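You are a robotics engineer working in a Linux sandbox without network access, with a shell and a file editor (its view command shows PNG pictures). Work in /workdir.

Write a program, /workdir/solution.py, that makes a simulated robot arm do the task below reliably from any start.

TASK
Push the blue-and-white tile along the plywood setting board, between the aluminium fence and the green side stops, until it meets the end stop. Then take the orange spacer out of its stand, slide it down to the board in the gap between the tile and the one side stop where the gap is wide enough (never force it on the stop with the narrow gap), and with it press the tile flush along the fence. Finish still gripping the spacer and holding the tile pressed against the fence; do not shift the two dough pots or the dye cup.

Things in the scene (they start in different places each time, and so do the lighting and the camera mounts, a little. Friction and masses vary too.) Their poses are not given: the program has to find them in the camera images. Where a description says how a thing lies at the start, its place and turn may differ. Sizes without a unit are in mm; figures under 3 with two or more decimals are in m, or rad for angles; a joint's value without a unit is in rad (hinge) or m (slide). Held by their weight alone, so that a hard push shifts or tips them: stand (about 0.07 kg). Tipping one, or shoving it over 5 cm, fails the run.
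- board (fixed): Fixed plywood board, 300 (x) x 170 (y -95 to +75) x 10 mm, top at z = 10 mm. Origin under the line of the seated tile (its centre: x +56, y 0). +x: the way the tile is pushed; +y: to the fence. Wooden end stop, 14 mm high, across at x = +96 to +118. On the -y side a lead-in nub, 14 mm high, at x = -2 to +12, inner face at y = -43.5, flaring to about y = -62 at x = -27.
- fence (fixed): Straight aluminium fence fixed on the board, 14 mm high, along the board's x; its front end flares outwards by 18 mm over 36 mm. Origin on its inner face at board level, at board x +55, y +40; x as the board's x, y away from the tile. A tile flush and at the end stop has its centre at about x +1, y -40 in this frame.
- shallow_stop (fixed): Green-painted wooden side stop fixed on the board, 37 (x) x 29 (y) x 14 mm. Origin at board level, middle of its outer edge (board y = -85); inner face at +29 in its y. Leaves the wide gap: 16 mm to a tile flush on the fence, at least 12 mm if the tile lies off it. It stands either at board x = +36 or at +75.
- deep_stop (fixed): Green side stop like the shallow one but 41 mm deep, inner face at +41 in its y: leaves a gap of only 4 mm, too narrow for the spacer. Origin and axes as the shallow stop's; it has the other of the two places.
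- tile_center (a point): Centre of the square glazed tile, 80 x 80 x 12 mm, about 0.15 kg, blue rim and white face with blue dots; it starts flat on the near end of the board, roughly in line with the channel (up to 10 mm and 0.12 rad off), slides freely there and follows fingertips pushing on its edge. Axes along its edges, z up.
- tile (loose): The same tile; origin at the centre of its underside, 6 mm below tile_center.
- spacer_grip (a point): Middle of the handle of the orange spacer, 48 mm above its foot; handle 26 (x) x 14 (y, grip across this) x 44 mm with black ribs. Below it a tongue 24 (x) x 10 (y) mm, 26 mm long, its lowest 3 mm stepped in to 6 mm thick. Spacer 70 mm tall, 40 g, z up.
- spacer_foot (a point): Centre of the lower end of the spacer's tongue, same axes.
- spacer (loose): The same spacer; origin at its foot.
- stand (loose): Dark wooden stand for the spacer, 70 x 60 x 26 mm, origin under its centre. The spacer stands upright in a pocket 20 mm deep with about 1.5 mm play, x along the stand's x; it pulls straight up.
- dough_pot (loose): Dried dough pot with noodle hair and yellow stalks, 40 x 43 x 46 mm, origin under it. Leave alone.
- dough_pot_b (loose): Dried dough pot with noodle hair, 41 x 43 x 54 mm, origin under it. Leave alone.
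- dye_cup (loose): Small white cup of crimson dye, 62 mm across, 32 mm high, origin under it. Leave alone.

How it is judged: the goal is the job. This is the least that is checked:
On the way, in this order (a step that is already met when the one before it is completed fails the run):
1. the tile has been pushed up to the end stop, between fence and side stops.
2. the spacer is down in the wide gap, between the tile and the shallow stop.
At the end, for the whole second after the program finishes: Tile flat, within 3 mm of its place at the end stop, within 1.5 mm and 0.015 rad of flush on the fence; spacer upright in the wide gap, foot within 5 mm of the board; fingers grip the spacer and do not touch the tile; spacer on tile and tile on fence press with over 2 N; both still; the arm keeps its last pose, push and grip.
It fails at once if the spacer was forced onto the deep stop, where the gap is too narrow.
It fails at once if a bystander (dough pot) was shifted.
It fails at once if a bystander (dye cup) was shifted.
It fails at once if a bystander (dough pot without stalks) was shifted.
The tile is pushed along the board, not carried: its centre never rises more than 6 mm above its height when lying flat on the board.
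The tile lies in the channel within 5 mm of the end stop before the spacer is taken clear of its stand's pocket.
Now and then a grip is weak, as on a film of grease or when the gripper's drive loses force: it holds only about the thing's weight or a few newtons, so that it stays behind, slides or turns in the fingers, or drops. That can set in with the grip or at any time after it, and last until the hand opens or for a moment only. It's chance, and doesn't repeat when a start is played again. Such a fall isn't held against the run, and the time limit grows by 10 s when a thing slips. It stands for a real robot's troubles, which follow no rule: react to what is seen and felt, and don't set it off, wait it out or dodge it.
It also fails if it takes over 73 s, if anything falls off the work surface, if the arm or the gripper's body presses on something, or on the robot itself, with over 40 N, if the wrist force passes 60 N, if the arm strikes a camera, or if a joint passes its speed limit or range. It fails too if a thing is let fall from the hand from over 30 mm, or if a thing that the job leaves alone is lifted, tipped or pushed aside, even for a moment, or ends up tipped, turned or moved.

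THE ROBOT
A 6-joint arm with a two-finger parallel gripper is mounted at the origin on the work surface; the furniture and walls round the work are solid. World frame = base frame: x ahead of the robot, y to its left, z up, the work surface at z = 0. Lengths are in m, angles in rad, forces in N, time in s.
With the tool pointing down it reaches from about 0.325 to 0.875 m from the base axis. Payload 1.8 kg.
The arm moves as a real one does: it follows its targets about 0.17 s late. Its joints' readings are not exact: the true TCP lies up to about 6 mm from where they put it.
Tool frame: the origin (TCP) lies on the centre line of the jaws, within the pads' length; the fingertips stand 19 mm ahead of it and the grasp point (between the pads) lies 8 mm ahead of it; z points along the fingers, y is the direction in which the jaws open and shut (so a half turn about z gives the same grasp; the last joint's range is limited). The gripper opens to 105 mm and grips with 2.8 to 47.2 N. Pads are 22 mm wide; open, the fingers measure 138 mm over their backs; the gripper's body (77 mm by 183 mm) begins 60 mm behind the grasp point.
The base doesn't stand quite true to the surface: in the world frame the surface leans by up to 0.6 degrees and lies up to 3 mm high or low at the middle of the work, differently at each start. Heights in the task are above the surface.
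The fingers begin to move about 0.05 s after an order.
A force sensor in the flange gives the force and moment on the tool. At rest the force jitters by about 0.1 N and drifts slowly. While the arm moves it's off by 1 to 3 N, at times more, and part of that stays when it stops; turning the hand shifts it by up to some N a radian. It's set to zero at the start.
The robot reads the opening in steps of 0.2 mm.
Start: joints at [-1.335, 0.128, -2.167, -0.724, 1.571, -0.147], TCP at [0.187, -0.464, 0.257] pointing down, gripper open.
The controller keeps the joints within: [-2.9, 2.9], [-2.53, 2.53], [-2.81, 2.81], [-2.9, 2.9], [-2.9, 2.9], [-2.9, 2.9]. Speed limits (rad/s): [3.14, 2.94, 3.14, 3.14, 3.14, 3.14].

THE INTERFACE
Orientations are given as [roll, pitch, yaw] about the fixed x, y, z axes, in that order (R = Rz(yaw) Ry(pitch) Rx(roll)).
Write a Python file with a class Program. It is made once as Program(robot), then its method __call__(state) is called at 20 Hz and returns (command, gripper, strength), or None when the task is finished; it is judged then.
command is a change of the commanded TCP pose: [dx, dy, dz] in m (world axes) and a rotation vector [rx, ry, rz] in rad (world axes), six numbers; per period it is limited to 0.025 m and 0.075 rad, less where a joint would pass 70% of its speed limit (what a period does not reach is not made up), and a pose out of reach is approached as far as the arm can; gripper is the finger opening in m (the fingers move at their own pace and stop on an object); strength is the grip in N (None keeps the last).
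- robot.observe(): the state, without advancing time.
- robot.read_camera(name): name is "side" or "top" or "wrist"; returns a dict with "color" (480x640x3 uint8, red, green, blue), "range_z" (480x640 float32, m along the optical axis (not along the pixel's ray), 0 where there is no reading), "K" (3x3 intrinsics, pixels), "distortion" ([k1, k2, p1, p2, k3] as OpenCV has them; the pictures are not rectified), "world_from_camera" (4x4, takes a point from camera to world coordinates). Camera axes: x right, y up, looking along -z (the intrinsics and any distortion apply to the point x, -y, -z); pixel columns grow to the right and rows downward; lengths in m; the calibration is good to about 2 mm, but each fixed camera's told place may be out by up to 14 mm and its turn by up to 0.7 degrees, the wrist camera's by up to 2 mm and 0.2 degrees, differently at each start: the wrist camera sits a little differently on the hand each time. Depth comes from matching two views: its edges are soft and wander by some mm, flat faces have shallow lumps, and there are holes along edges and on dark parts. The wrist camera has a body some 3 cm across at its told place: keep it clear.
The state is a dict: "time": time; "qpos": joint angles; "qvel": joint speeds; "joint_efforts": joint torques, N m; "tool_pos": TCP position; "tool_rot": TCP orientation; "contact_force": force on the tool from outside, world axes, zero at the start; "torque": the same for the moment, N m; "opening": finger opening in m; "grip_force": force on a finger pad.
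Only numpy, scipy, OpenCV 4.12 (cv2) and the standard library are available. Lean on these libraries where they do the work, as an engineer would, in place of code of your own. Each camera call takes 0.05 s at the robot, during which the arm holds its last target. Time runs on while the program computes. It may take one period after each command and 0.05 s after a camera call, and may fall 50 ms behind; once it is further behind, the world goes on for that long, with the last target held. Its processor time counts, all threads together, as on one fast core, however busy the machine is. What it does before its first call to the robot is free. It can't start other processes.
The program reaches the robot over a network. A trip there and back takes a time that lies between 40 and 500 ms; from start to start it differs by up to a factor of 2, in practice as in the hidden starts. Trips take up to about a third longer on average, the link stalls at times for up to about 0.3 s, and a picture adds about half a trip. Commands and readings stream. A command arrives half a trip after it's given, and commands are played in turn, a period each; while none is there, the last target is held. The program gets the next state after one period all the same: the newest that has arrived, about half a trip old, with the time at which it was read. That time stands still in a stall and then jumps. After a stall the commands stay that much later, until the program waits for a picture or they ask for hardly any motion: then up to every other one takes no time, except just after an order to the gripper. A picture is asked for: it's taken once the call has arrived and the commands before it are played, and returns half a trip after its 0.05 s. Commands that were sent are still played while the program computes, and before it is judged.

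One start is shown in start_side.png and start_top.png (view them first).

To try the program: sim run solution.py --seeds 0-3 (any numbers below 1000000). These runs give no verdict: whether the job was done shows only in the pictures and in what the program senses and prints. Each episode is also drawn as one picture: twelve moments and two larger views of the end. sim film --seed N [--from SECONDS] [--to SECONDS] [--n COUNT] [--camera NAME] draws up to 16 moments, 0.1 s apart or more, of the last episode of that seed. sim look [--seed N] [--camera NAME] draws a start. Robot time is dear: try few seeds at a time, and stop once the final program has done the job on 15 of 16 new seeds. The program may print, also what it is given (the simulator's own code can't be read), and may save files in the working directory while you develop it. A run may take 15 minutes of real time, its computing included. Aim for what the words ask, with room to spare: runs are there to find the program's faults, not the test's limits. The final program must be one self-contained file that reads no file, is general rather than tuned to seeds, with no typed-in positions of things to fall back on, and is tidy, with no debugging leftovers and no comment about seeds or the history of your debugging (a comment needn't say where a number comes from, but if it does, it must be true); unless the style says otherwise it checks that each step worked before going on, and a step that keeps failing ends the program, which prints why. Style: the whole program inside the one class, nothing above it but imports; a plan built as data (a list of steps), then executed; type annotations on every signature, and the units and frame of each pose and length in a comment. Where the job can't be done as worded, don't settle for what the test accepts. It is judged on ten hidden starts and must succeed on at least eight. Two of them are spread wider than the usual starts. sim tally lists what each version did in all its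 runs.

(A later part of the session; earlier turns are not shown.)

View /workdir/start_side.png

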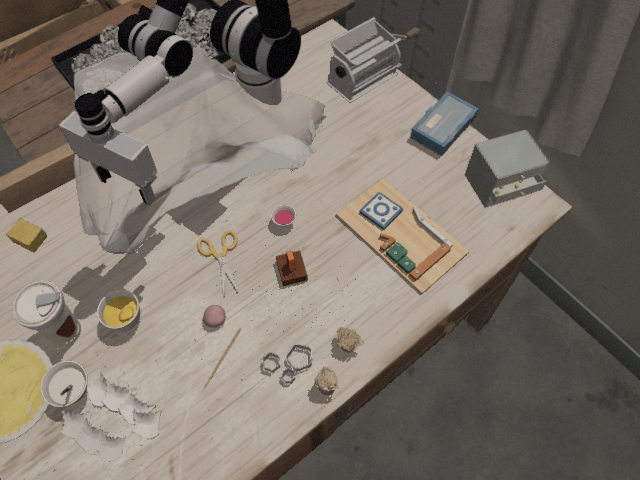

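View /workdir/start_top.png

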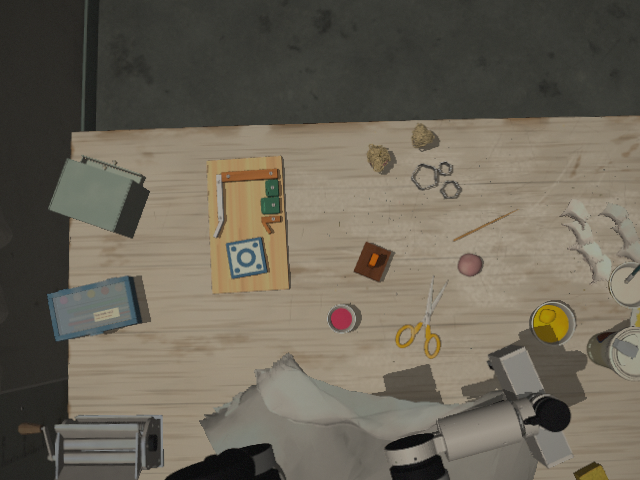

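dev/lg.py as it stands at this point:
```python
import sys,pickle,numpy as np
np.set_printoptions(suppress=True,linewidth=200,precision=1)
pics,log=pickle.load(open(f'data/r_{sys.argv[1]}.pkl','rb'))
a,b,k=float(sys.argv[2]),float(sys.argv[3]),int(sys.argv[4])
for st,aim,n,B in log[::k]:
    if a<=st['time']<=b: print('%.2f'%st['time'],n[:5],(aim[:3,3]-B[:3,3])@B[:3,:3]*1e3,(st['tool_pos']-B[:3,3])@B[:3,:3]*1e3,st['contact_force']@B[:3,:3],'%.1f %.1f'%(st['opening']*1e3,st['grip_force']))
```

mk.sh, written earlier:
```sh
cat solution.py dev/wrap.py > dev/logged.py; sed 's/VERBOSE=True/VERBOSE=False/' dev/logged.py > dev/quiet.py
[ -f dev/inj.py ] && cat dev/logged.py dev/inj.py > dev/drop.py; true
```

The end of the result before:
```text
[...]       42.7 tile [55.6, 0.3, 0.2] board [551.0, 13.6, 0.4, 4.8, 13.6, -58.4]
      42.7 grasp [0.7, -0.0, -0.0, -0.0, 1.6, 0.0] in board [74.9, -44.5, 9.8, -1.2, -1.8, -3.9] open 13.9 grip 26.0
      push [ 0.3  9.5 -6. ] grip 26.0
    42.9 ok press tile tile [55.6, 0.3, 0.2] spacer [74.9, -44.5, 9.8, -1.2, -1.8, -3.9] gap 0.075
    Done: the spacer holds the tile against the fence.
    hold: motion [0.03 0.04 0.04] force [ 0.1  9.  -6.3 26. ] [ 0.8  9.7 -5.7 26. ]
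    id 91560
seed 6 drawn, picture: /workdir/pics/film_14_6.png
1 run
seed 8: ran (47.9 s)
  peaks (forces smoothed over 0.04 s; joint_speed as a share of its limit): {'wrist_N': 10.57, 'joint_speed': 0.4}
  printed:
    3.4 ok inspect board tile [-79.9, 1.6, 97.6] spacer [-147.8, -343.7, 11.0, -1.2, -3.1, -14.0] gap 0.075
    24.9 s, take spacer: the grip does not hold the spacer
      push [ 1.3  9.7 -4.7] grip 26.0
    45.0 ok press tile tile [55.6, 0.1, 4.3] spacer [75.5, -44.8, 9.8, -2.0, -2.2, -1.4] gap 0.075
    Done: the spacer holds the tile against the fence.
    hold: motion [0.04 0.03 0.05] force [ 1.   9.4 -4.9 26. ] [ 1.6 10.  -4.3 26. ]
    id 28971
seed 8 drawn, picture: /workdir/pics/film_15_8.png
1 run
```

```bash
cd /workdir; python3 dev/lg.py 91560 21.3 22.6 2; echo; python3 dev/lg.py 28971 21.8 23.8 3
cat > dev/inj.py <<'E'

Logged=Program
class Program(Logged):
    HOLD=0
    n=0; frac=None
    def inject(s,out):
        if s.stepname=='carry spacer' and s.n==0:
            d=np.linalg.norm(s._local(s.board,s.aim[:3,3])[:2]-s._gap_centre())
            if s.frac is None: s.frac=d*np.random.default_rng().uniform(.1,.9)
            if d<s.frac: s.n=1; print('INJECT drop at',round(d,3))
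        if 0<s.n<7: s.n+=1; return out[0],0.017,out[2]
        return out
E
sh dev/mk.sh; sim run dev/drop.py --seeds 9-10 | grep -v "^      [0-9.]* tile"
```

```text
21.33 take  [ -49.  -314.1   59.5] [ -47.3 -315.3   71.3] [-5.8 -2.   0.2] 32.0 0.0
21.43 take  [ -49.  -314.1   59.5] [ -48.  -314.8   65.1] [-6.  -1.9 -0. ] 32.0 0.0
21.53 take  [ -49.  -314.1   59.5] [ -48.8 -314.2   60.8] [-5.8 -2.2  0.3] 32.0 0.0
21.63 take  [ -49.  -314.1   59.5] [ -48.9 -314.1   59.4] [-5.5 -2.3 -0.1] 32.0 0.0
21.73 take  [ -49.  -314.1   59.5] [ -48.8 -314.2   59.6] [-5.5 -2.4  0.5] 32.0 0.0
21.83 take  [ -49.  -314.1   59.5] [ -48.8 -314.1   59.6] [-5.2 -2.3  0.3] 32.0 0.0
21.93 take  [ -49.  -314.1   59.5] [ -48.9 -314.1   59.5] [-5.6 -2.   0.7] 25.5 0.0
22.02 take  [ -49.  -314.1   59.5] [ -48.9 -314.1   59.5] [-5.9 -2.2  0.5] 13.9 26.0
22.13 take  [ -49.  -314.1   59.5] [ -48.9 -314.1   59.5] [-5.8 -2.1  0.9] 13.9 26.0
22.23 take  [ -49.  -314.1   59.5] [ -48.9 -314.1   59.5] [-6.  -2.1  0.7] 13.9 11.0
22.33 take  [ -49.  -314.1   59.5] [ -48.9 -314.1   59.5] [-5.7 -2.3  0.8] 14.1 3.3
22.43 take  [ -49.  -314.1   59.5] [ -49.  -314.1   59.5] [-5.5 -2.3  0.2] 15.1 0.0
22.53 take  [ -49.  -314.1   59.5] [ -49.  -314.1   59.4] [-5.5 -2.2  0.4] 18.5 0.0

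21.93 take  [-143.7 -334.8   58.6] [-143.6 -334.9   58.8] [ 4.9 -1.4  0. ] 31.4 0.0
22.08 take  [-143.7 -334.8   58.6] [-143.7 -334.8   58.8] [ 5.3 -1.3 -0. ] 13.9 26.0
22.23 take  [-143.7 -334.8   58.6] [-143.6 -334.9   58.8] [ 5.  -1.2  0.1] 13.9 26.0
22.38 take  [-143.7 -334.8   60.6] [-143.6 -334.8   58.8] [ 4.8 -1.6  0.3] 13.9 26.0
22.53 take  [-143.7 -334.8   66.6] [-143.6 -334.8   58.7] [ 4.7 -1.3  0.2] 13.9 26.0
22.68 take  [-143.7 -334.8   68.6] [-143.6 -334.8   58.9] [ 4.8 -1.2 -0.6] 13.9 26.0
22.83 take  [-143.7 -334.8   68.6] [-144.3 -334.1   63.2] [ 4.5 -1.6 -1. ] 13.9 26.0
22.98 take  [-143.7 -334.8   68.6] [-143.6 -335.    68.3] [ 5.4 -0.9 -0.5] 13.9 26.0
23.13 take  [-143.7 -334.8   68.6] [-143.7 -334.7   68.3] [ 5.3 -1.3 -0. ] 14.1 3.3
23.46 take  [-143.7 -334.8   68.6] [-143.8 -334.5   68.1] [ 5.1 -1.4  0.2] 14.3 0.0
23.61 take  [-143.7 -334.8   68.6] [-143.8 -334.5   68.1] [ 5.  -1.4 -0.1] 18.7 0.0
23.76 take  [-143.7 -334.8   68.6] [-143.8 -334.5   68.1] [ 5.  -0.8 -0.1] 24.3 0.0
seed 9: stopped at 73.00 s: out of time (73.0 s, 0.37 s of it while the program computed)
  peaks (forces smoothed over 0.04 s; joint_speed as a share of its limit): {'wrist_N': 8.45, 'joint_speed': 0.47}
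  printed:
    0.4 ok survey tile [0.0, 0.0, 0.0] spacer [35.8, -337.9, 6.0, -0.0, 0.0, 0.0] gap 0.0
    3.5 ok inspect board tile [-77.0, -4.1, -53.7] spacer [46.5, -335.5, 6.0, -3.5, -3.8, -21.0] gap 0.075
    16.6 ok push tile tile [55.5, -1.4, -2.3] spacer [46.5, -335.4, 6.1, -3.5, -3.4, -21.6] gap 0.075
    19.3 ok find spacer tile [55.5, -1.4, -2.3] spacer [32.9, -335.6, 5.6, 7.3, 4.5, 213.9] gap 0.075
      23.5 grasp [-0.1, 0.0, 0.4, -0.0, 1.5, 0.0] in board [33.2, -335.9, 15.3, 0.5, 2.2, 214.0] open 13.9 grip 26.0
    23.5 ok take spacer tile [55.5, -1.4, -2.3] spacer [33.2, -335.9, 15.3, 0.5, 2.2, 214.0] gap 0.075
    INJECT drop at 0.052
    25.8 s, carry spacer: the spacer slipped out of the fingers
    27.3 ok find spacer tile [55.5, -1.4, -2.3] spacer [72.9, -164.4, 4.4, 1396.5, -24.0, 3122.4] gap 0.075
      slanted: hand [594.2, -36.2, 28.9, -40.3, -576.1, -1423.4] at gap [589.1, 3.9, 67.7, -14.4, 820.2, -1436.7]
    35.2 s, take spacer: the fingers did not close firmly on the handle
    38.9 ok find spacer tile [55.5, -1.4, -2.3] spacer [64.1, -163.7, 7.0, 1571.6, -7.0, 3129.3] gap 0.075
      slanted: hand [585.2, -42.8, 22.5, -18.6, -451.5, -1430.4] at gap [589.2, 2.6, 57.7, -22.5, 1120.1, -1446.4]
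      46.2 grasp [-0.0, 19.6, -0.0, -0.0, -1118.4, 1570.8] in board [64.1, -164.9, 15.9, -1568.9, 7.3, -11.7] open 25.3 grip 26.0
    46.2 ok take spacer tile [55.5, -1.4, -2.3] spacer [64.1, -164.9, 15.9, -1568.9, 7.3, -11.7] gap 0.075
    51.1 ok carry spacer tile [55.5, -1.4, -2.3] spacer [64.1, -164.9, 15.9, -1568.9, 7.3, -11.7] gap 0.075
      51.4 grasp [-0.0, 19.5, 0.7, 0.0, -1121.4, 1570.8] in board [75.5, -47.5, 62.7, -3.3, 0.1, -1.9] open 25.3 grip 26.0
      53.0 grasp [-0.0, 19.5, 0.5, 0.0, -1123.9, 1570.8] in board [75.6, -49.1, 23.6, -2.4, -1.0, 5.2] open 25.3 grip 26.0
      57.0 grasp [-0.0, 19.5, 0.9, 0.0, -1118.8, 1570.8] in board [75.3, -48.8, 11.2, 2.6, -1.1, 5.8] open 25.3 grip 26.0
    58.5 s, lower spacer: the grip is not fit for pressing; taking the spacer anew
    62.5 ok find spacer tile [55.5, -1.4, -2.3] spacer [75.0, -47.5, 10.9, 15.1, -8.0, 7.0] gap 0.075
    66.8 s, take spacer: the fingers did not close firmly on the handle
    68.6 ok find spacer tile [55.5, -1.4, -2.3] spacer [74.8, -49.2, 11.0, -36.3, -4.8, 24.6] gap 0.075
      72.7 grasp [0.0, 0.0, -0.5, -0.0, 5.8, 0.0] in board [73.7, -46.6, 19.8, -0.2, 6.3, 24.8] open 13.9 grip 25.8
    72.7 ok take spacer tile [55.5, -1.4, -2.3] spacer [73.7, -46.6, 19.8, -0.2, 6.3, 24.8] gap 0.075
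    72.7 ok carry spacer tile [55.5, -1.4, -2.3] spacer [73.7, -46.6, 19.8, -0.2, 6.3, 24.8] gap 0.075
      72.9 grasp [0.0, 0.0, -0.6, 0.0, 0.7, 0.0] in board [73.3, -47.8, 18.7, 0.6, 1.7, 19.7] open 13.9 grip 25.8
seed 10: ran (79.88 s, 0.22 s of it while the program computed)
  peaks (forces smoothed over 0.04 s; joint_speed as a share of its limit): {'wrist_N': 10.46, 'joint_speed': 0.36}
  printed:
    0.4 ok survey tile [0.0, 0.0, 0.0] spacer [54.9, -208.2, 6.0, -0.0, 0.0, 0.0] gap 0.0
    3.5 ok inspect board tile [-77.0, -7.5, -65.4] spacer [50.8, -204.6, 6.2, 6.1, -1.4, -15.7] gap 0.036
    16.5 ok push tile tile [55.7, -2.0, -0.8] spacer [50.8, -204.3, 6.2, 6.1, -1.4, -17.2] gap 0.036
    18.8 ok find spacer tile [55.7, -2.0, -0.8] spacer [49.9, -201.5, 6.5, 43.8, 6.4, 433.9] gap 0.036
      23.3 grasp [0.1, -0.0, -0.0, -0.0, -2.0, -0.0] in board [51.3, -204.2, 15.6, -0.2, -1.0, 434.1] open 13.9 grip 26.0
    23.3 ok take spacer tile [55.7, -2.0, -0.8] spacer [51.3, -204.2, 15.6, -0.2, -1.0, 434.1] gap 0.036
    INJECT drop at 0.055
    24.9 s, carry spacer: the spacer slipped out of the fingers
    26.5 ok find spacer tile [55.7, -2.0, -0.8] spacer [53.5, -166.2, 7.3, 1573.6, -5.3, -2746.1] gap 0.036
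      slanted: hand [585.5, -119.6, 22.6, -20.3, -742.4, -1331.0] at gap [597.4, -71.1, 61.4, -19.0, 826.5, -1754.2]
      33.4 grasp [0.0, 17.7, -3.2, -0.0, -818.9, 1570.8] in board [54.5, -168.2, 16.8, -1571.3, 5.1, 396.3] open 25.5 grip 25.9
    33.4 ok take spacer tile [55.7, -2.0, -0.8] spacer [54.5, -168.2, 16.8, -1571.3, 5.1, 396.3] gap 0.036
    38.2 ok carry spacer tile [55.7, -2.0, -0.8] spacer [54.5, -168.2, 16.8, -1571.3, 5.1, 396.3] gap 0.036
      38.5 grasp [0.0, 17.5, -3.4, 0.0, -818.8, 1570.8] in board [36.7, -48.2, 60.8, 1.2, 3.8, 3.6] open 25.5 grip 25.9
      40.1 grasp [-0.0, 17.5, -3.6, 0.0, -817.5, 1570.8] in board [36.5, -48.8, 23.8, 1.7, -0.9, -4.0] open 25.5 grip 25.9
      44.7 grasp [-0.0, 17.6, -3.4, -0.0, -819.1, 1570.8] in board [36.4, -48.9, 9.8, -0.4, -0.7, -4.4] open 25.5 grip 26.0
    46.2 s, lower spacer: the grip is not fit for pressing; taking the spacer anew
    49.7 ok find spacer tile [55.7, -2.0, -0.8] spacer [35.6, -49.1, 10.1, -6.0, -0.5, -20.7] gap 0.036
    54.1 s, take spacer: the fingers did not close firmly on the handle
    55.5 ok find spacer tile [55.7, -2.0, -0.8] spacer [35.5, -48.1, 10.1, 7.9, -2.5, -65.5] gap 0.036
      59.4 grasp [0.6, 0.0, -0.1, 0.0, 3.7, -0.0] in board [34.2, -48.3, 19.2, -0.0, 4.5, -65.2] open 13.9 grip 25.9
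    59.4 ok take spacer tile [55.7, -2.0, -0.8] spacer [34.2, -48.3, 19.2, -0.0, 4.5, -65.2] gap 0.036
    59.4 ok carry spacer tile [55.7, -2.0, -0.8] spacer [34.2, -48.3, 19.2, -0.0, 4.5, -65.2] gap 0.036
      59.7 grasp [0.5, -0.0, -0.1, 0.0, 6.3, -0.0] in board [33.4, -49.0, 18.9, -0.6, 3.7, -65.2] open 13.9 grip 25.9
      63.4 grasp [0.5, -0.0, -0.1, 0.0, 4.5, 0.0] in board [33.8, -49.1, 9.8, -0.6, 0.3, -65.2] open 13.9 grip 25.9
    63.4 ok lower spacer tile [55.6, -1.5, -1.0] spacer [33.8, -49.1, 9.8, -0.6, 0.3, -65.2] gap 0.036
      67.6 grasp [0.5, -0.0, -0.2, 0.0, 3.4, 0.0] in board [34.1, -45.4, 10.0, -2.5, -1.2, -67.3] open 13.9 grip 26.0
      push [-0.6  8.9 -0.6] grip 26.0
    69.1 s, press tile: the tile is not flush on the fence
      69.4 grasp [0.5, 0.0, -0.1, 0.0, 0.2, 0.0] in board [34.3, -45.4, 10.0, -2.5, -4.2, -64.2] open 13.9 grip 26.0
      70.1 grasp [0.4, 0.0, -0.1, 0.0, 7.3, 0.0] in board [34.5, -45.2, 9.8, -1.6, 10.0, 0.6] open 13.9 grip 26.0
      70.8 grasp [0.5, 0.0, -0.2, 0.0, 4.6, -0.0] in board [35.2, -45.2, 10.1, -1.3, 4.8, 3.2] open 13.9 grip 26.0
      71.8 grasp [0.5, -0.0, -0.2, 0.0, 5.4, -0.0] in board [36.8, -47.7, 12.7, 1.2, -1.6, 0.1] open 13.9 grip 26.0
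      74.2 grasp [0.4, -0.0, -0.1, 0.0, 8.8, 0.0] in board [36.1, -48.1, 9.7, -0.3, 3.9, 0.7] open 13.9 grip 26.0
    74.2 ok lower spacer tile [55.5, 0.2, 0.2] spacer [36.1, -48.1, 9.7, -0.3, 3.9, 0.7] gap 0.036
      78.3 grasp [0.5, -0.0, -0.1, 0.0, 2.2, 0.0] in board [36.0, -45.0, 9.8, -3.6, -2.1, -3.0] open 13.9 grip 26.0
      push [-1.6  9.2 -5.2] grip 26.0
    78.5 ok press tile tile [55.5, 0.2, -0.1] spacer [36.0, -45.0, 9.8, -3.6, -2.1, -3.0] gap 0.036
    Done: the spacer holds the tile against the fence.
    id 71296
seed 9 drawn, picture: /workdir/pics/film_17_9.png
seed 10 drawn, picture: /workdir/pics/film_17_10.png
2 run
```

```bash
cd /workdir; python3 dev/lg.py 71296 51.8 53.2 3; sim film --seed 9 --from 25.4 --to 35 --n 16 --camera wrist
```

View /workdir/pics/film_17_9.png

```text
51.92 take  [ 35.5 -48.6  63. ] [ 36.  -48.6  63.2] [ 0.8 -2.5  0.5] 32.0 0.0
52.07 take  [ 35.5 -48.6  63. ] [ 35.8 -48.6  63.1] [ 0.8 -2.   0.3] 32.0 0.0
52.22 take  [ 35.5 -48.6  63. ] [ 35.7 -48.6  63.1] [ 1.1 -2.4  0.5] 26.7 0.0
52.37 take  [ 35.5 -48.6  63. ] [ 35.6 -48.6  63.1] [ 1.3 -2.2  0.7] 13.9 26.0
52.52 take  [ 35.5 -48.6  63. ] [ 35.6 -48.6  63. ] [ 1.1 -2.4  0.8] 14.1 3.8
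52.66 take  [ 35.5 -48.6  63. ] [ 35.6 -48.6  63. ] [ 1.2 -2.3  0.8] 14.1 2.4
52.82 take  [ 35.5 -48.6  63. ] [ 35.5 -48.6  63. ] [ 1.1 -2.5  0.4] 16.5 0.0
52.97 take  [ 35.5 -48.6  63. ] [ 35.5 -48.6  63. ] [ 1.2 -2.2  0.7] 21.9 0.0
53.12 take  [ 35.5 -48.6  63. ] [ 35.4 -48.6  62.7] [ 1.2 -1.9  0.4] 27.1 0.0
picture: /workdir/pics/part_0_9.png
```

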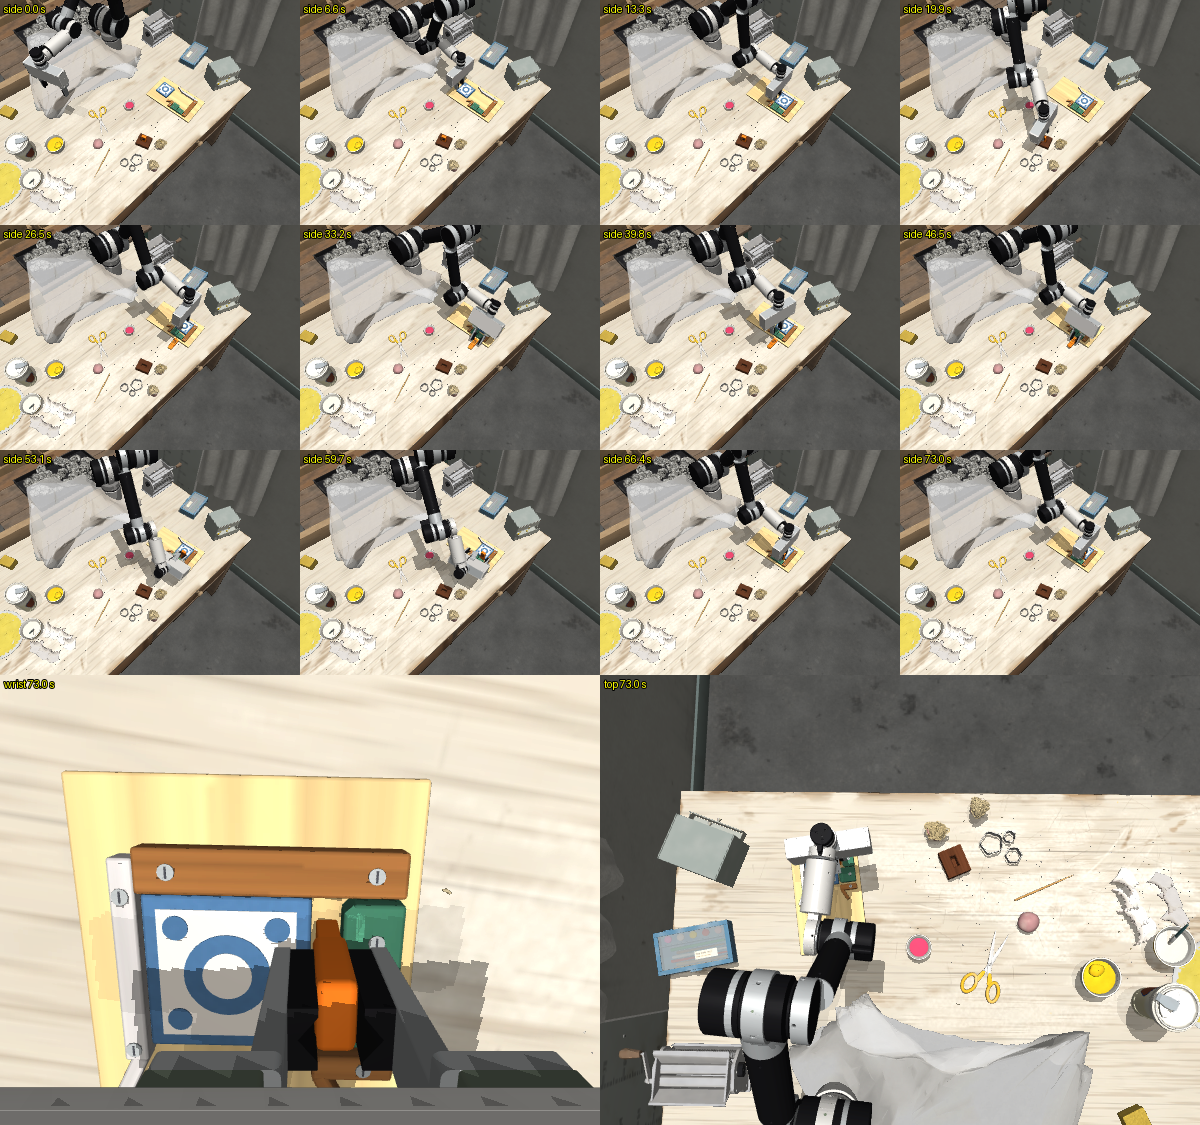

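View /workdir/pics/part_0_9.png

```bash
cd /workdir; sed -n 108,420p solution.py
```

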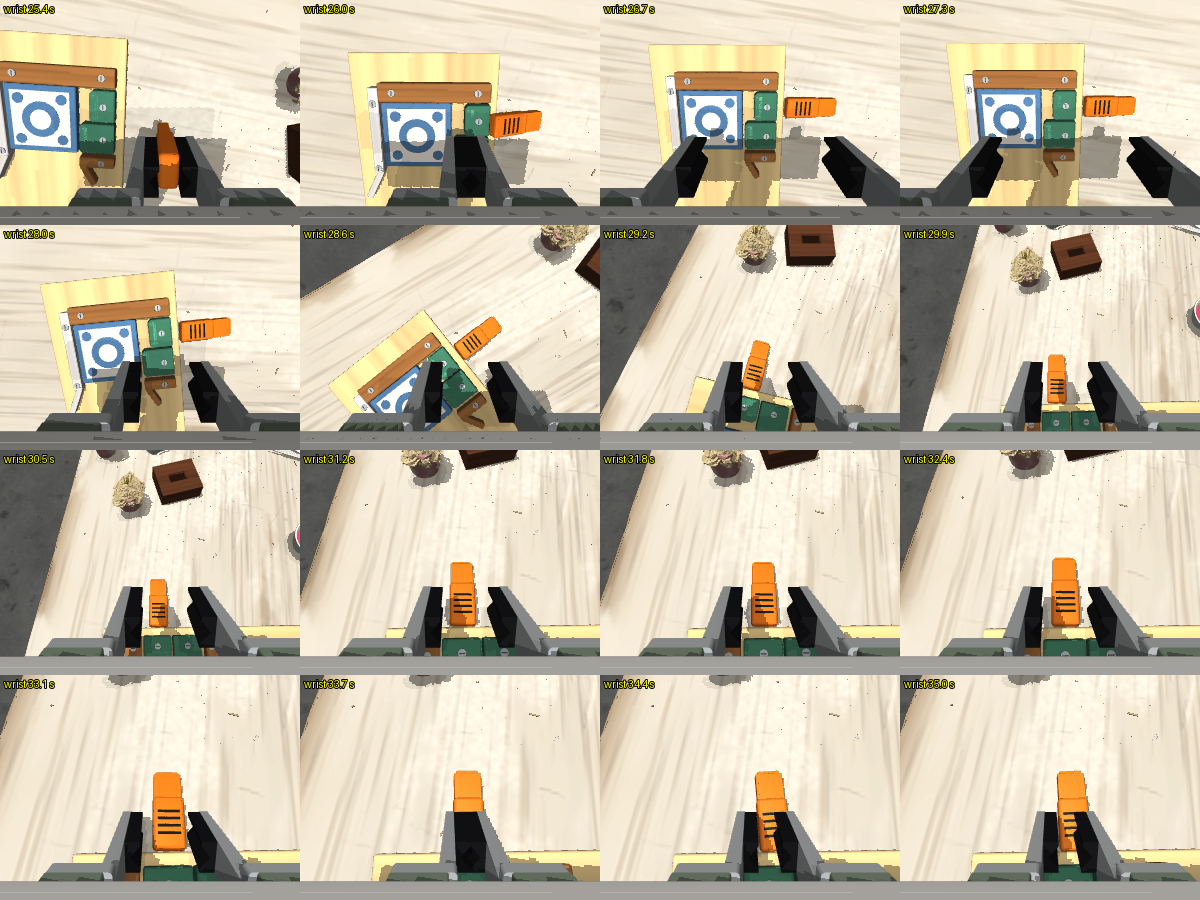

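```text
    TURNING_HEIGHT = 0.130  # roughly, while the hand changes its slant

    # Forces, N.
    GRIP = 26.0
    PRESS = 8.0  # on the tile at the end
    JAM = 9.0  # stops a move that should be free

    # ------------------------------------------------------------------ plan

    def __init__(self, robot: Any) -> None:
        self.robot = robot
        self.plan = [
            self.Step("survey", self._survey, "survey", 4),
            self.Step("inspect board", self._inspect_board, "inspect board", 3),
            self.Step("push tile", self._push_tile, "inspect board", 3),
            self.Step("find spacer", self._find_spacer, "find spacer", 4),
            self.Step("take spacer", self._take_spacer, "find spacer", 5),
            self.Step("carry spacer", self._carry_spacer, "carry spacer", 4),
            self.Step("lower spacer", self._lower_spacer, "carry spacer", 4),
            self.Step("press tile", self._press_tile, "lower spacer", 5),
        ]
        self.state: dict[str, Any] = {}
        self.stalled = False  # the newest state is the same as the one before
        self.picture_times: list[float] = []  # s that each picture took
        self.rays: dict[str, np.ndarray] = {}  # per camera and pixel, camera frame, unit depth
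        self.fixed_cameras = ["top", "side"]
        self.opening = self.WIDE_OPENING
        self.holding = False
        self.aim = np.eye(4)  # hand pose once all commands are played, m, world frame
        self.last_motion = 0.0  # time of the newest state when the aim last changed, s
        self.trims = 0  # how many resting poses the aim has been compared with
        self.free_force = np.zeros(3)  # reading just before the spacer touches the board, N, world axes
        self.told_mount = np.eye(4)  # told pose of the wrist camera, m, hand frame
        self.mount = np.eye(4)  # its calibrated pose, m, hand frame
        self.board = np.eye(4)  # pose, m, world frame
        self.tile = np.eye(4)  # pose, m, board frame
        self.spacer = np.eye(4)  # pose when last seen or felt, m, world frame
        self.grasp = self.TOP_GRASP  # hand pose, m, spacer frame
        self.stand: np.ndarray | None = None  # pose of the spacer in its pocket, m, world frame
        self.gap_x = 0.0  # place of the shallow stop, m, board frame
        self.obstacles = np.empty((0, 3))  # points on tall things, m, board frame
        self.surroundings = np.empty((0, 3))  # points of the last view of the free spacer, m, world frame
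        self.saturation = 120.0  # least saturation that counts as the spacer's orange
        self.commands = self._execute()

    def __call__(self, state: dict[str, Any]) -> tuple[np.ndarray, float, float] | None:
        self.stalled = state["time"] <= self.state.get("time", -1.0)
        self.state = state
        command = next(self.commands, None)
        return None if command is None else (command, self.opening, self.GRIP)

    def _execute(self) -> Generator:
        """Runs the plan, going back after a fault until a step has used up its tries."""
        names = [step.name for step in self.plan]
        faults = dict.fromkeys(names, 0)
        self.aim = self._hand()
        index = 0
        while index < len(self.plan):
            step = self.plan[index]
            try:
                yield from step.action()
                index += 1
            except self.Fault as fault:
                faults[step.name] += 1
                print(f"{self.state['time']:.1f} s, {step.name}: {fault}")
                if faults[step.name] >= step.tries:
                    print(f"Giving up: '{step.name}' failed {step.tries} times.")
                    return
                index = names.index("find spacer" if isinstance(fault, self.Lost) else step.fallback)
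        print("Done: the spacer holds the tile against the fence.")

    # ----------------------------------------------------------------- steps

    def _survey(self) -> Generator:
        """Calibrates the wrist camera and finds board and spacer roughly with a fixed camera."""
        yield from self._wait(0.05)
        self._calibrate_wrist()
        name = self.fixed_cameras[0]
        self.fixed_cameras.reverse()
        frame = self._read(name)
        view = self._view(name, frame, frame["world_from_camera"])
        self.board = self._fit_board(view, self._guess_board(view))
        self.spacer = self._guess_spacer(view)
        points = self._local(self.board, view.points[::2, ::2].reshape(-1, 3))
        spacer = self._local(self.board, self.spacer[:3, 3])
        apart = np.linalg.norm(points[:, :2] - spacer[:2], axis=1) > 0.045
        self.obstacles = points[apart & (points[:, 2] > 0.030) & (points[:, 2] < 0.200)]

    def _inspect_board(self) -> Generator:
        """Measures board and tile from above and tells the shallow stop from the deep one."""
        yield from self._rise(self.TRAVEL_HEIGHT)
        self.opening = self.WIDE_OPENING
        yield from self._travel(self.board @ self._pose((0, 0, self.OVERVIEW_HEIGHT)) @ self.DOWN)
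        view = yield from self._look()
        self.board = self._fit_board(view, self._guess_board(view))
        self.tile = self._fit_tile(view, self._guess_tile(view))
        # Points on the deep stop's top, for either of its places; m, board frame.
        probes = np.array([(x, self.SHALLOW_FACE + 0.005, self.STOP_TOP) for x in self.STOP_PLACES])
        heights = self._sample(view, self._heights(view, self.board), self._apply(self.board, probes))
        if not abs(heights[0] - heights[1]) > 0.006:
            raise self.Fault("the two side stops cannot be told apart")
        self.gap_x = self.STOP_PLACES[int(np.argmin(heights))]

    def _push_tile(self) -> Generator:
        """Steers the tile into the channel with both fingertips and feels for the end stop."""
        reach = self.TILE_HALF + self.PAD_HALF  # m from the TCP to the pushed tile's centre
        height = self.FINGERTIP + 0.004  # m, TCP above the board's top
        self.opening = self.PUSH_OPENING
        behind = self.board @ self.tile @ self._pose((-reach - 0.007, 0, height)) @ self.DOWN
        yield from self._travel(self._shifted(behind, (0, 0, 0.020)))
        yield from self._move(behind, speed=0.03, limit=self.JAM)
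        yield from self._move(behind @ self._pose((0.007, 0, 0)), speed=0.03, limit=self.JAM)
        for station in self.STATIONS:
            if station < self.tile[0, 3] + 0.004:
                continue
            rear = self._apply(self.tile, np.array([-self.TILE_HALF, 0, 0]))  # m, board frame
            pads = self._local(self.board, self._apply(self._hand(), np.array([self.PAD_HALF, 0, 0])))
            goal = (station - reach, self.LANE + pads[1] - rear[1], self.BOARD_TOP + height)
            yield from self._move(self.board @ self._pose(goal) @ self.DOWN, speed=0.03, limit=self.JAM)
            view = yield from self._look()
            self.board = self._fit_board(view, self.board)
            self.tile = self._fit_tile(view, self._guess_tile(view))
        approach = self.SEAT - 0.0025 - reach - self._local(self.board, self.aim[:3, 3])[0]  # m
        yield from self._move(self._shifted(self.aim, (approach, 0, 0)), speed=0.015, limit=self.JAM)
        yield from self._settle()
        rest = yield from self._mean_force()
        met = yield from self._creep((1, 0, 0), rest, distance=0.008, force=3.0)
        yield from self._move(self._shifted(self.aim, (-0.010, 0, 0)), speed=0.03)
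        yield from self._move(self._shifted(self.aim, (0, 0, 0.050)))
        self._track((yield from self._look()))
        short = self.SEAT - self.tile[0, 3]  # m
        if not met or abs(short) > 0.002:
            raise self.Fault(f"the tile has not met the end stop ({short / self.MM:.1f} mm short)")

    def _find_spacer(self) -> Generator:
        """Measures the spacer from above, searching from higher up if it has left its place."""
        yield from self._rise(self.TRAVEL_HEIGHT - 0.020)
        self.opening = self.WIDE_OPENING
        try:
            yield from self._view_spacer(self.TRAVEL_HEIGHT)
        except self.Fault:
            yield from self._view_spacer(self.OVERVIEW_HEIGHT + 0.080)
            yield from self._view_spacer(self.TRAVEL_HEIGHT)
        if self.stand is None:
            self.stand = self.spacer

    def _take_spacer(self) -> Generator:
        """Grips the handle and checks that the spacer comes along when the hand starts to lift."""
        if self._upright(self.spacer):
            self._plan_top_grasp()
        else:
            self._plan_slanted_grasp()
            yield from self._travel(self._shifted(self.spacer @ self.grasp, (0, 0, self.TURNING_HEIGHT)))
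        hand = self.spacer @ self.grasp
        yield from self._travel(self._shifted(hand, (0, 0, 0.045)))
        yield from self._move(hand, speed=0.05, limit=self.JAM)
        yield from self._settle()
        self.opening = 0.0
        yield from self._await_fingers()
        before = self._apply(self.spacer, self.HANDLE)  # m, world frame
        try:
            if abs(self.state["opening"] - self.HANDLE_WIDTHS[self._jaw_axis()]) > 0.003 or self._grip_is_weak():
                raise self.Fault("the fingers did not close firmly on the handle")
            self.holding = True
            yield from self._move(self._shifted(self.aim, (0, 0, 0.010)), speed=0.03)
            self._measure_grasp((yield from self._look()))
            if (self._apply(self.spacer, self.HANDLE) - before)[2] < 0.005 or self._grip_is_weak():
                raise self.Fault("the grip does not hold the spacer")
        except self.Fault:
            yield from self._release()
            raise

    def _carry_spacer(self) -> Generator:
        """Brings the spacer upright above the wide gap, high enough to pass even if it slides down."""
        start = self._local(self.board, self._held()[:3, 3])  # foot, m, board frame
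        route = np.linspace(start[:2], self._gap_centre(), 20)
        upright = self._upright(self._held())
        if upright and np.linalg.norm(route[-1] - route[0]) < 0.008:
            return
        near = np.linalg.norm(self.obstacles[:, None, :2] - route, axis=2).min(axis=1) < 0.045
        height = self.obstacles[near, 2].max(initial=0.026) + 0.035  # foot above the surface, m
        lift = max(height - start[2], 0.0) if upright else self.TURNING_HEIGHT
        yield from self._move(self._shifted(self.aim, (0, 0, lift)), speed=0.1)
        if not upright:
            yield from self._travel(self._hand_at_gap(self.TURNING_HEIGHT), speed=0.16)
        yield from self._travel(self._hand_at_gap(height), speed=0.16)

    def _lower_spacer(self) -> Generator:
        """Centres the tongue's thin end in the wide gap and slides it down until it touches the board."""
        lowest, highest = self.BOARD_TOP + 0.0025, self.STOP_TOP  # foot above the surface, m
        for _ in range(5):
            view = yield from self._look()
            self._track(view)
            self._measure_grasp(view)
            foot = self._local(self.board, self.spacer[:3, 3])  # m, board frame
            centre = self._gap_centre()
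            play = max(centre[1] - self.SHALLOW_FACE - self.TONGUE_HALF - 0.0008, 0.0006)  # m
            if (np.abs(foot[:2] - centre) < (0.004, play)).all() and foot[2] < highest + 0.003:
                break
            yield from self._move(self._hand_at_gap(np.clip(foot[2], lowest, highest)), speed=0.04, limit=self.JAM)
        else:
            raise self.Fault("the spacer does not line up with the gap")
        self.free_force = yield from self._mean_force()
        height = self._local(self.board, self._held()[:3, 3])[2]  # foot above the surface, m
        touched = ((yield from self._creep((0, 0, -1), self.free_force, height - lowest, force=3.0, speed=0.005))
                   or (yield from self._creep((0, 0, -1), self.free_force, distance=0.007, force=2.0)))
        overrun = self._hand()[2, 3] - self.aim[2, 3]  # m
        yield from self._send(self._shifted(self.aim, (0, 0, overrun + 0.0003)))
        self._measure_grasp((yield from self._look()))
        if self._local(self.board, self.spacer[:3, 3])[2] > lowest:
            yield from self._move(self._shifted(self.aim, (0, 0, 0.008)), speed=0.03)
            raise self.Fault("the spacer did not reach the board")
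        if not touched:
            yield from self._release()
            raise self.Lost("the spacer slides in the fingers; taking it anew")
        yield from self._require_good_grip()

    def _press_tile(self) -> Generator:
        """Presses the tile on the fence, then checks force, grip and poses."""
        yield from self._creep((0, 1, 0), self.free_force, distance=0.012, force=self.PRESS)
        yield from self._wait(1.0)
        view = yield from self._look()
        try:
            self._track(view)
            self._measure_grasp(view)
            self._check_result((self.free_force - (yield from self._mean_force())) @ self.board[:3, :3])
        except self.Lost:
            raise
        except self.Fault:
            foot = self._local(self.board, self._held()[:3, 3])  # m, board frame
            yield from self._move(self._shifted(self.aim, (0, self._gap_centre()[1] - foot[1], 0)), speed=0.01)
            yield from self._wait(2 * self._lag())
            yield from self._require_good_grip()
            raise

    # ---------------------------------------------------- parts of the steps

    def _check_result(self, force: np.ndarray) -> None:
        """Faults unless the job is done; force is what the spacer exerts, N, board axes."""
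        push = force[1] - 0.5 * max(-force[2], 0.0)  # N, less an allowance for the foot's friction
        spacer = np.linalg.inv(self.board) @ self.spacer  # pose, m, board frame
        if self._grip_is_weak() or self.state["opening"] > self.HANDLE_WIDTHS[1] + 0.0015:
            raise self.Fault("the grip has given way")
        if not 0.5 * self.PRESS < push < 3.0 * self.PRESS:
            raise self.Fault(f"the push on the tile is {push:.1f} N")
        if abs(self.tile[0, 3] - self.SEAT) > 0.0025:
            raise self.Fault("the tile has left the end stop")
        if abs(self.tile[1, 3]) > 0.001 or abs(self.tile[1, 0]) > 0.012:
            raise self.Fault("the tile is not flush on the fence")
        if spacer[2, 3] > self.BOARD_TOP + 0.003 or spacer[2, 2] < np.cos(0.06):
            raise self.Fault("the spacer is not upright and down on the board")

    def _grip_is_weak(self) -> bool:
        return self.state["grip_force"] < 0.5 * self.GRIP

    def _jaw_axis(self) -> int:
        """The axis of the spacer across which it is gripped: 0 for x, 1 for y."""
        return int(np.argmax(np.abs(self.grasp[:2, 1])))

    def _grasp_is_slanted(self) -> bool:
        return Rotation.from_matrix((self.DOWN @ self.grasp)[:3, :3]).magnitude() > 0.25

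    def _require_good_grip(self) -> Generator:
        """Leaves the spacer standing in the gap, to be taken anew, if this grip cannot press."""
        slid = np.linalg.norm(self.grasp[:3, 3] - self.TOP_GRASP[:3, 3]) > 0.012
        if slid or self._grasp_is_slanted() or self._grip_is_weak():
            yield from self._release()
            raise self.Lost("the grip is not fit for pressing; taking the spacer anew")

    def _release(self) -> Generator:
        """Opens the fingers gently and draws them back along their length."""
        self.holding = False
        start = self.state["opening"]  # m
        for extra in np.linspace(0.001, 0.014, 8):
            self.opening = start + extra
            yield from self._wait(self.PERIOD)
        yield from self._await_fingers()
        yield from self._move(self.aim @ self._pose((0, 0, -0.045)), speed=0.08)

    def _view_spacer(self, height: float) -> Generator:
        """Looks for the spacer from a TCP height (m above the surface) over its last known place."""
        x, y, _ = self._local(self.board, self._apply(self.spacer, self.HANDLE))
        yield from self._travel(self.board @ self._pose((x - 0.010, y, height)) @ self.DOWN)
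        view = yield from self._look()
        self.spacer = self._locate_spacer(view)
        self.surroundings = view.points[::5, ::5].reshape(-1, 3)

    def _gap_centre(self) -> np.ndarray:
        """x and y of the middle of the wide gap, m, board frame."""
        tile_edge = self.tile[1, 3] - self.TILE_HALF + self.tile[1, 0] * (self.gap_x - self.tile[0, 3])
        return np.array([self.gap_x, (tile_edge + self.SHALLOW_FACE) / 2])

    def _hand_at_gap(self, height: float) -> np.ndarray:
        """Hand pose that holds the spacer upright mid-gap, its foot a height (m) above the surface."""
        return self.board @ self._pose((*self._gap_centre(), height)) @ self.grasp

    # -------------------------------------------------------- grasp planning

    def _plan_top_grasp(self) -> None:
        """Sets grasp and opening for a standing spacer; the closing fingers right one that leans."""
        local = np.linalg.inv(self.board) @ self.spacer  # pose, m, board frame
        top = self._apply(local, np.array([0, 0, self.SPACER_HEIGHT]))
        pivot = np.array([0, 0, 0.010 if local[2, 2] < np.cos(0.15) else self.SPACER_HEIGHT])  # m, spacer frame
        foot = self._apply(local, pivot) - pivot
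        self.spacer = self.board @ self._pose(foot, np.arctan(local[1, 0] / local[0, 0]))
        self.grasp = self.TOP_GRASP
        self.opening = self.HANDLE_WIDTHS[1] + self.GRASP_MARGIN + 2 * np.linalg.norm((top - foot)[:2])

    def _plan_slanted_grasp(self) -> None:
        """Sets grasp and opening for a fallen spacer.

        The hand leans over the spacer's top end, so that leaning the other way stands it
        in the gap. Of the grasps with room at both places, a deep, evenly slanted one is best.
```

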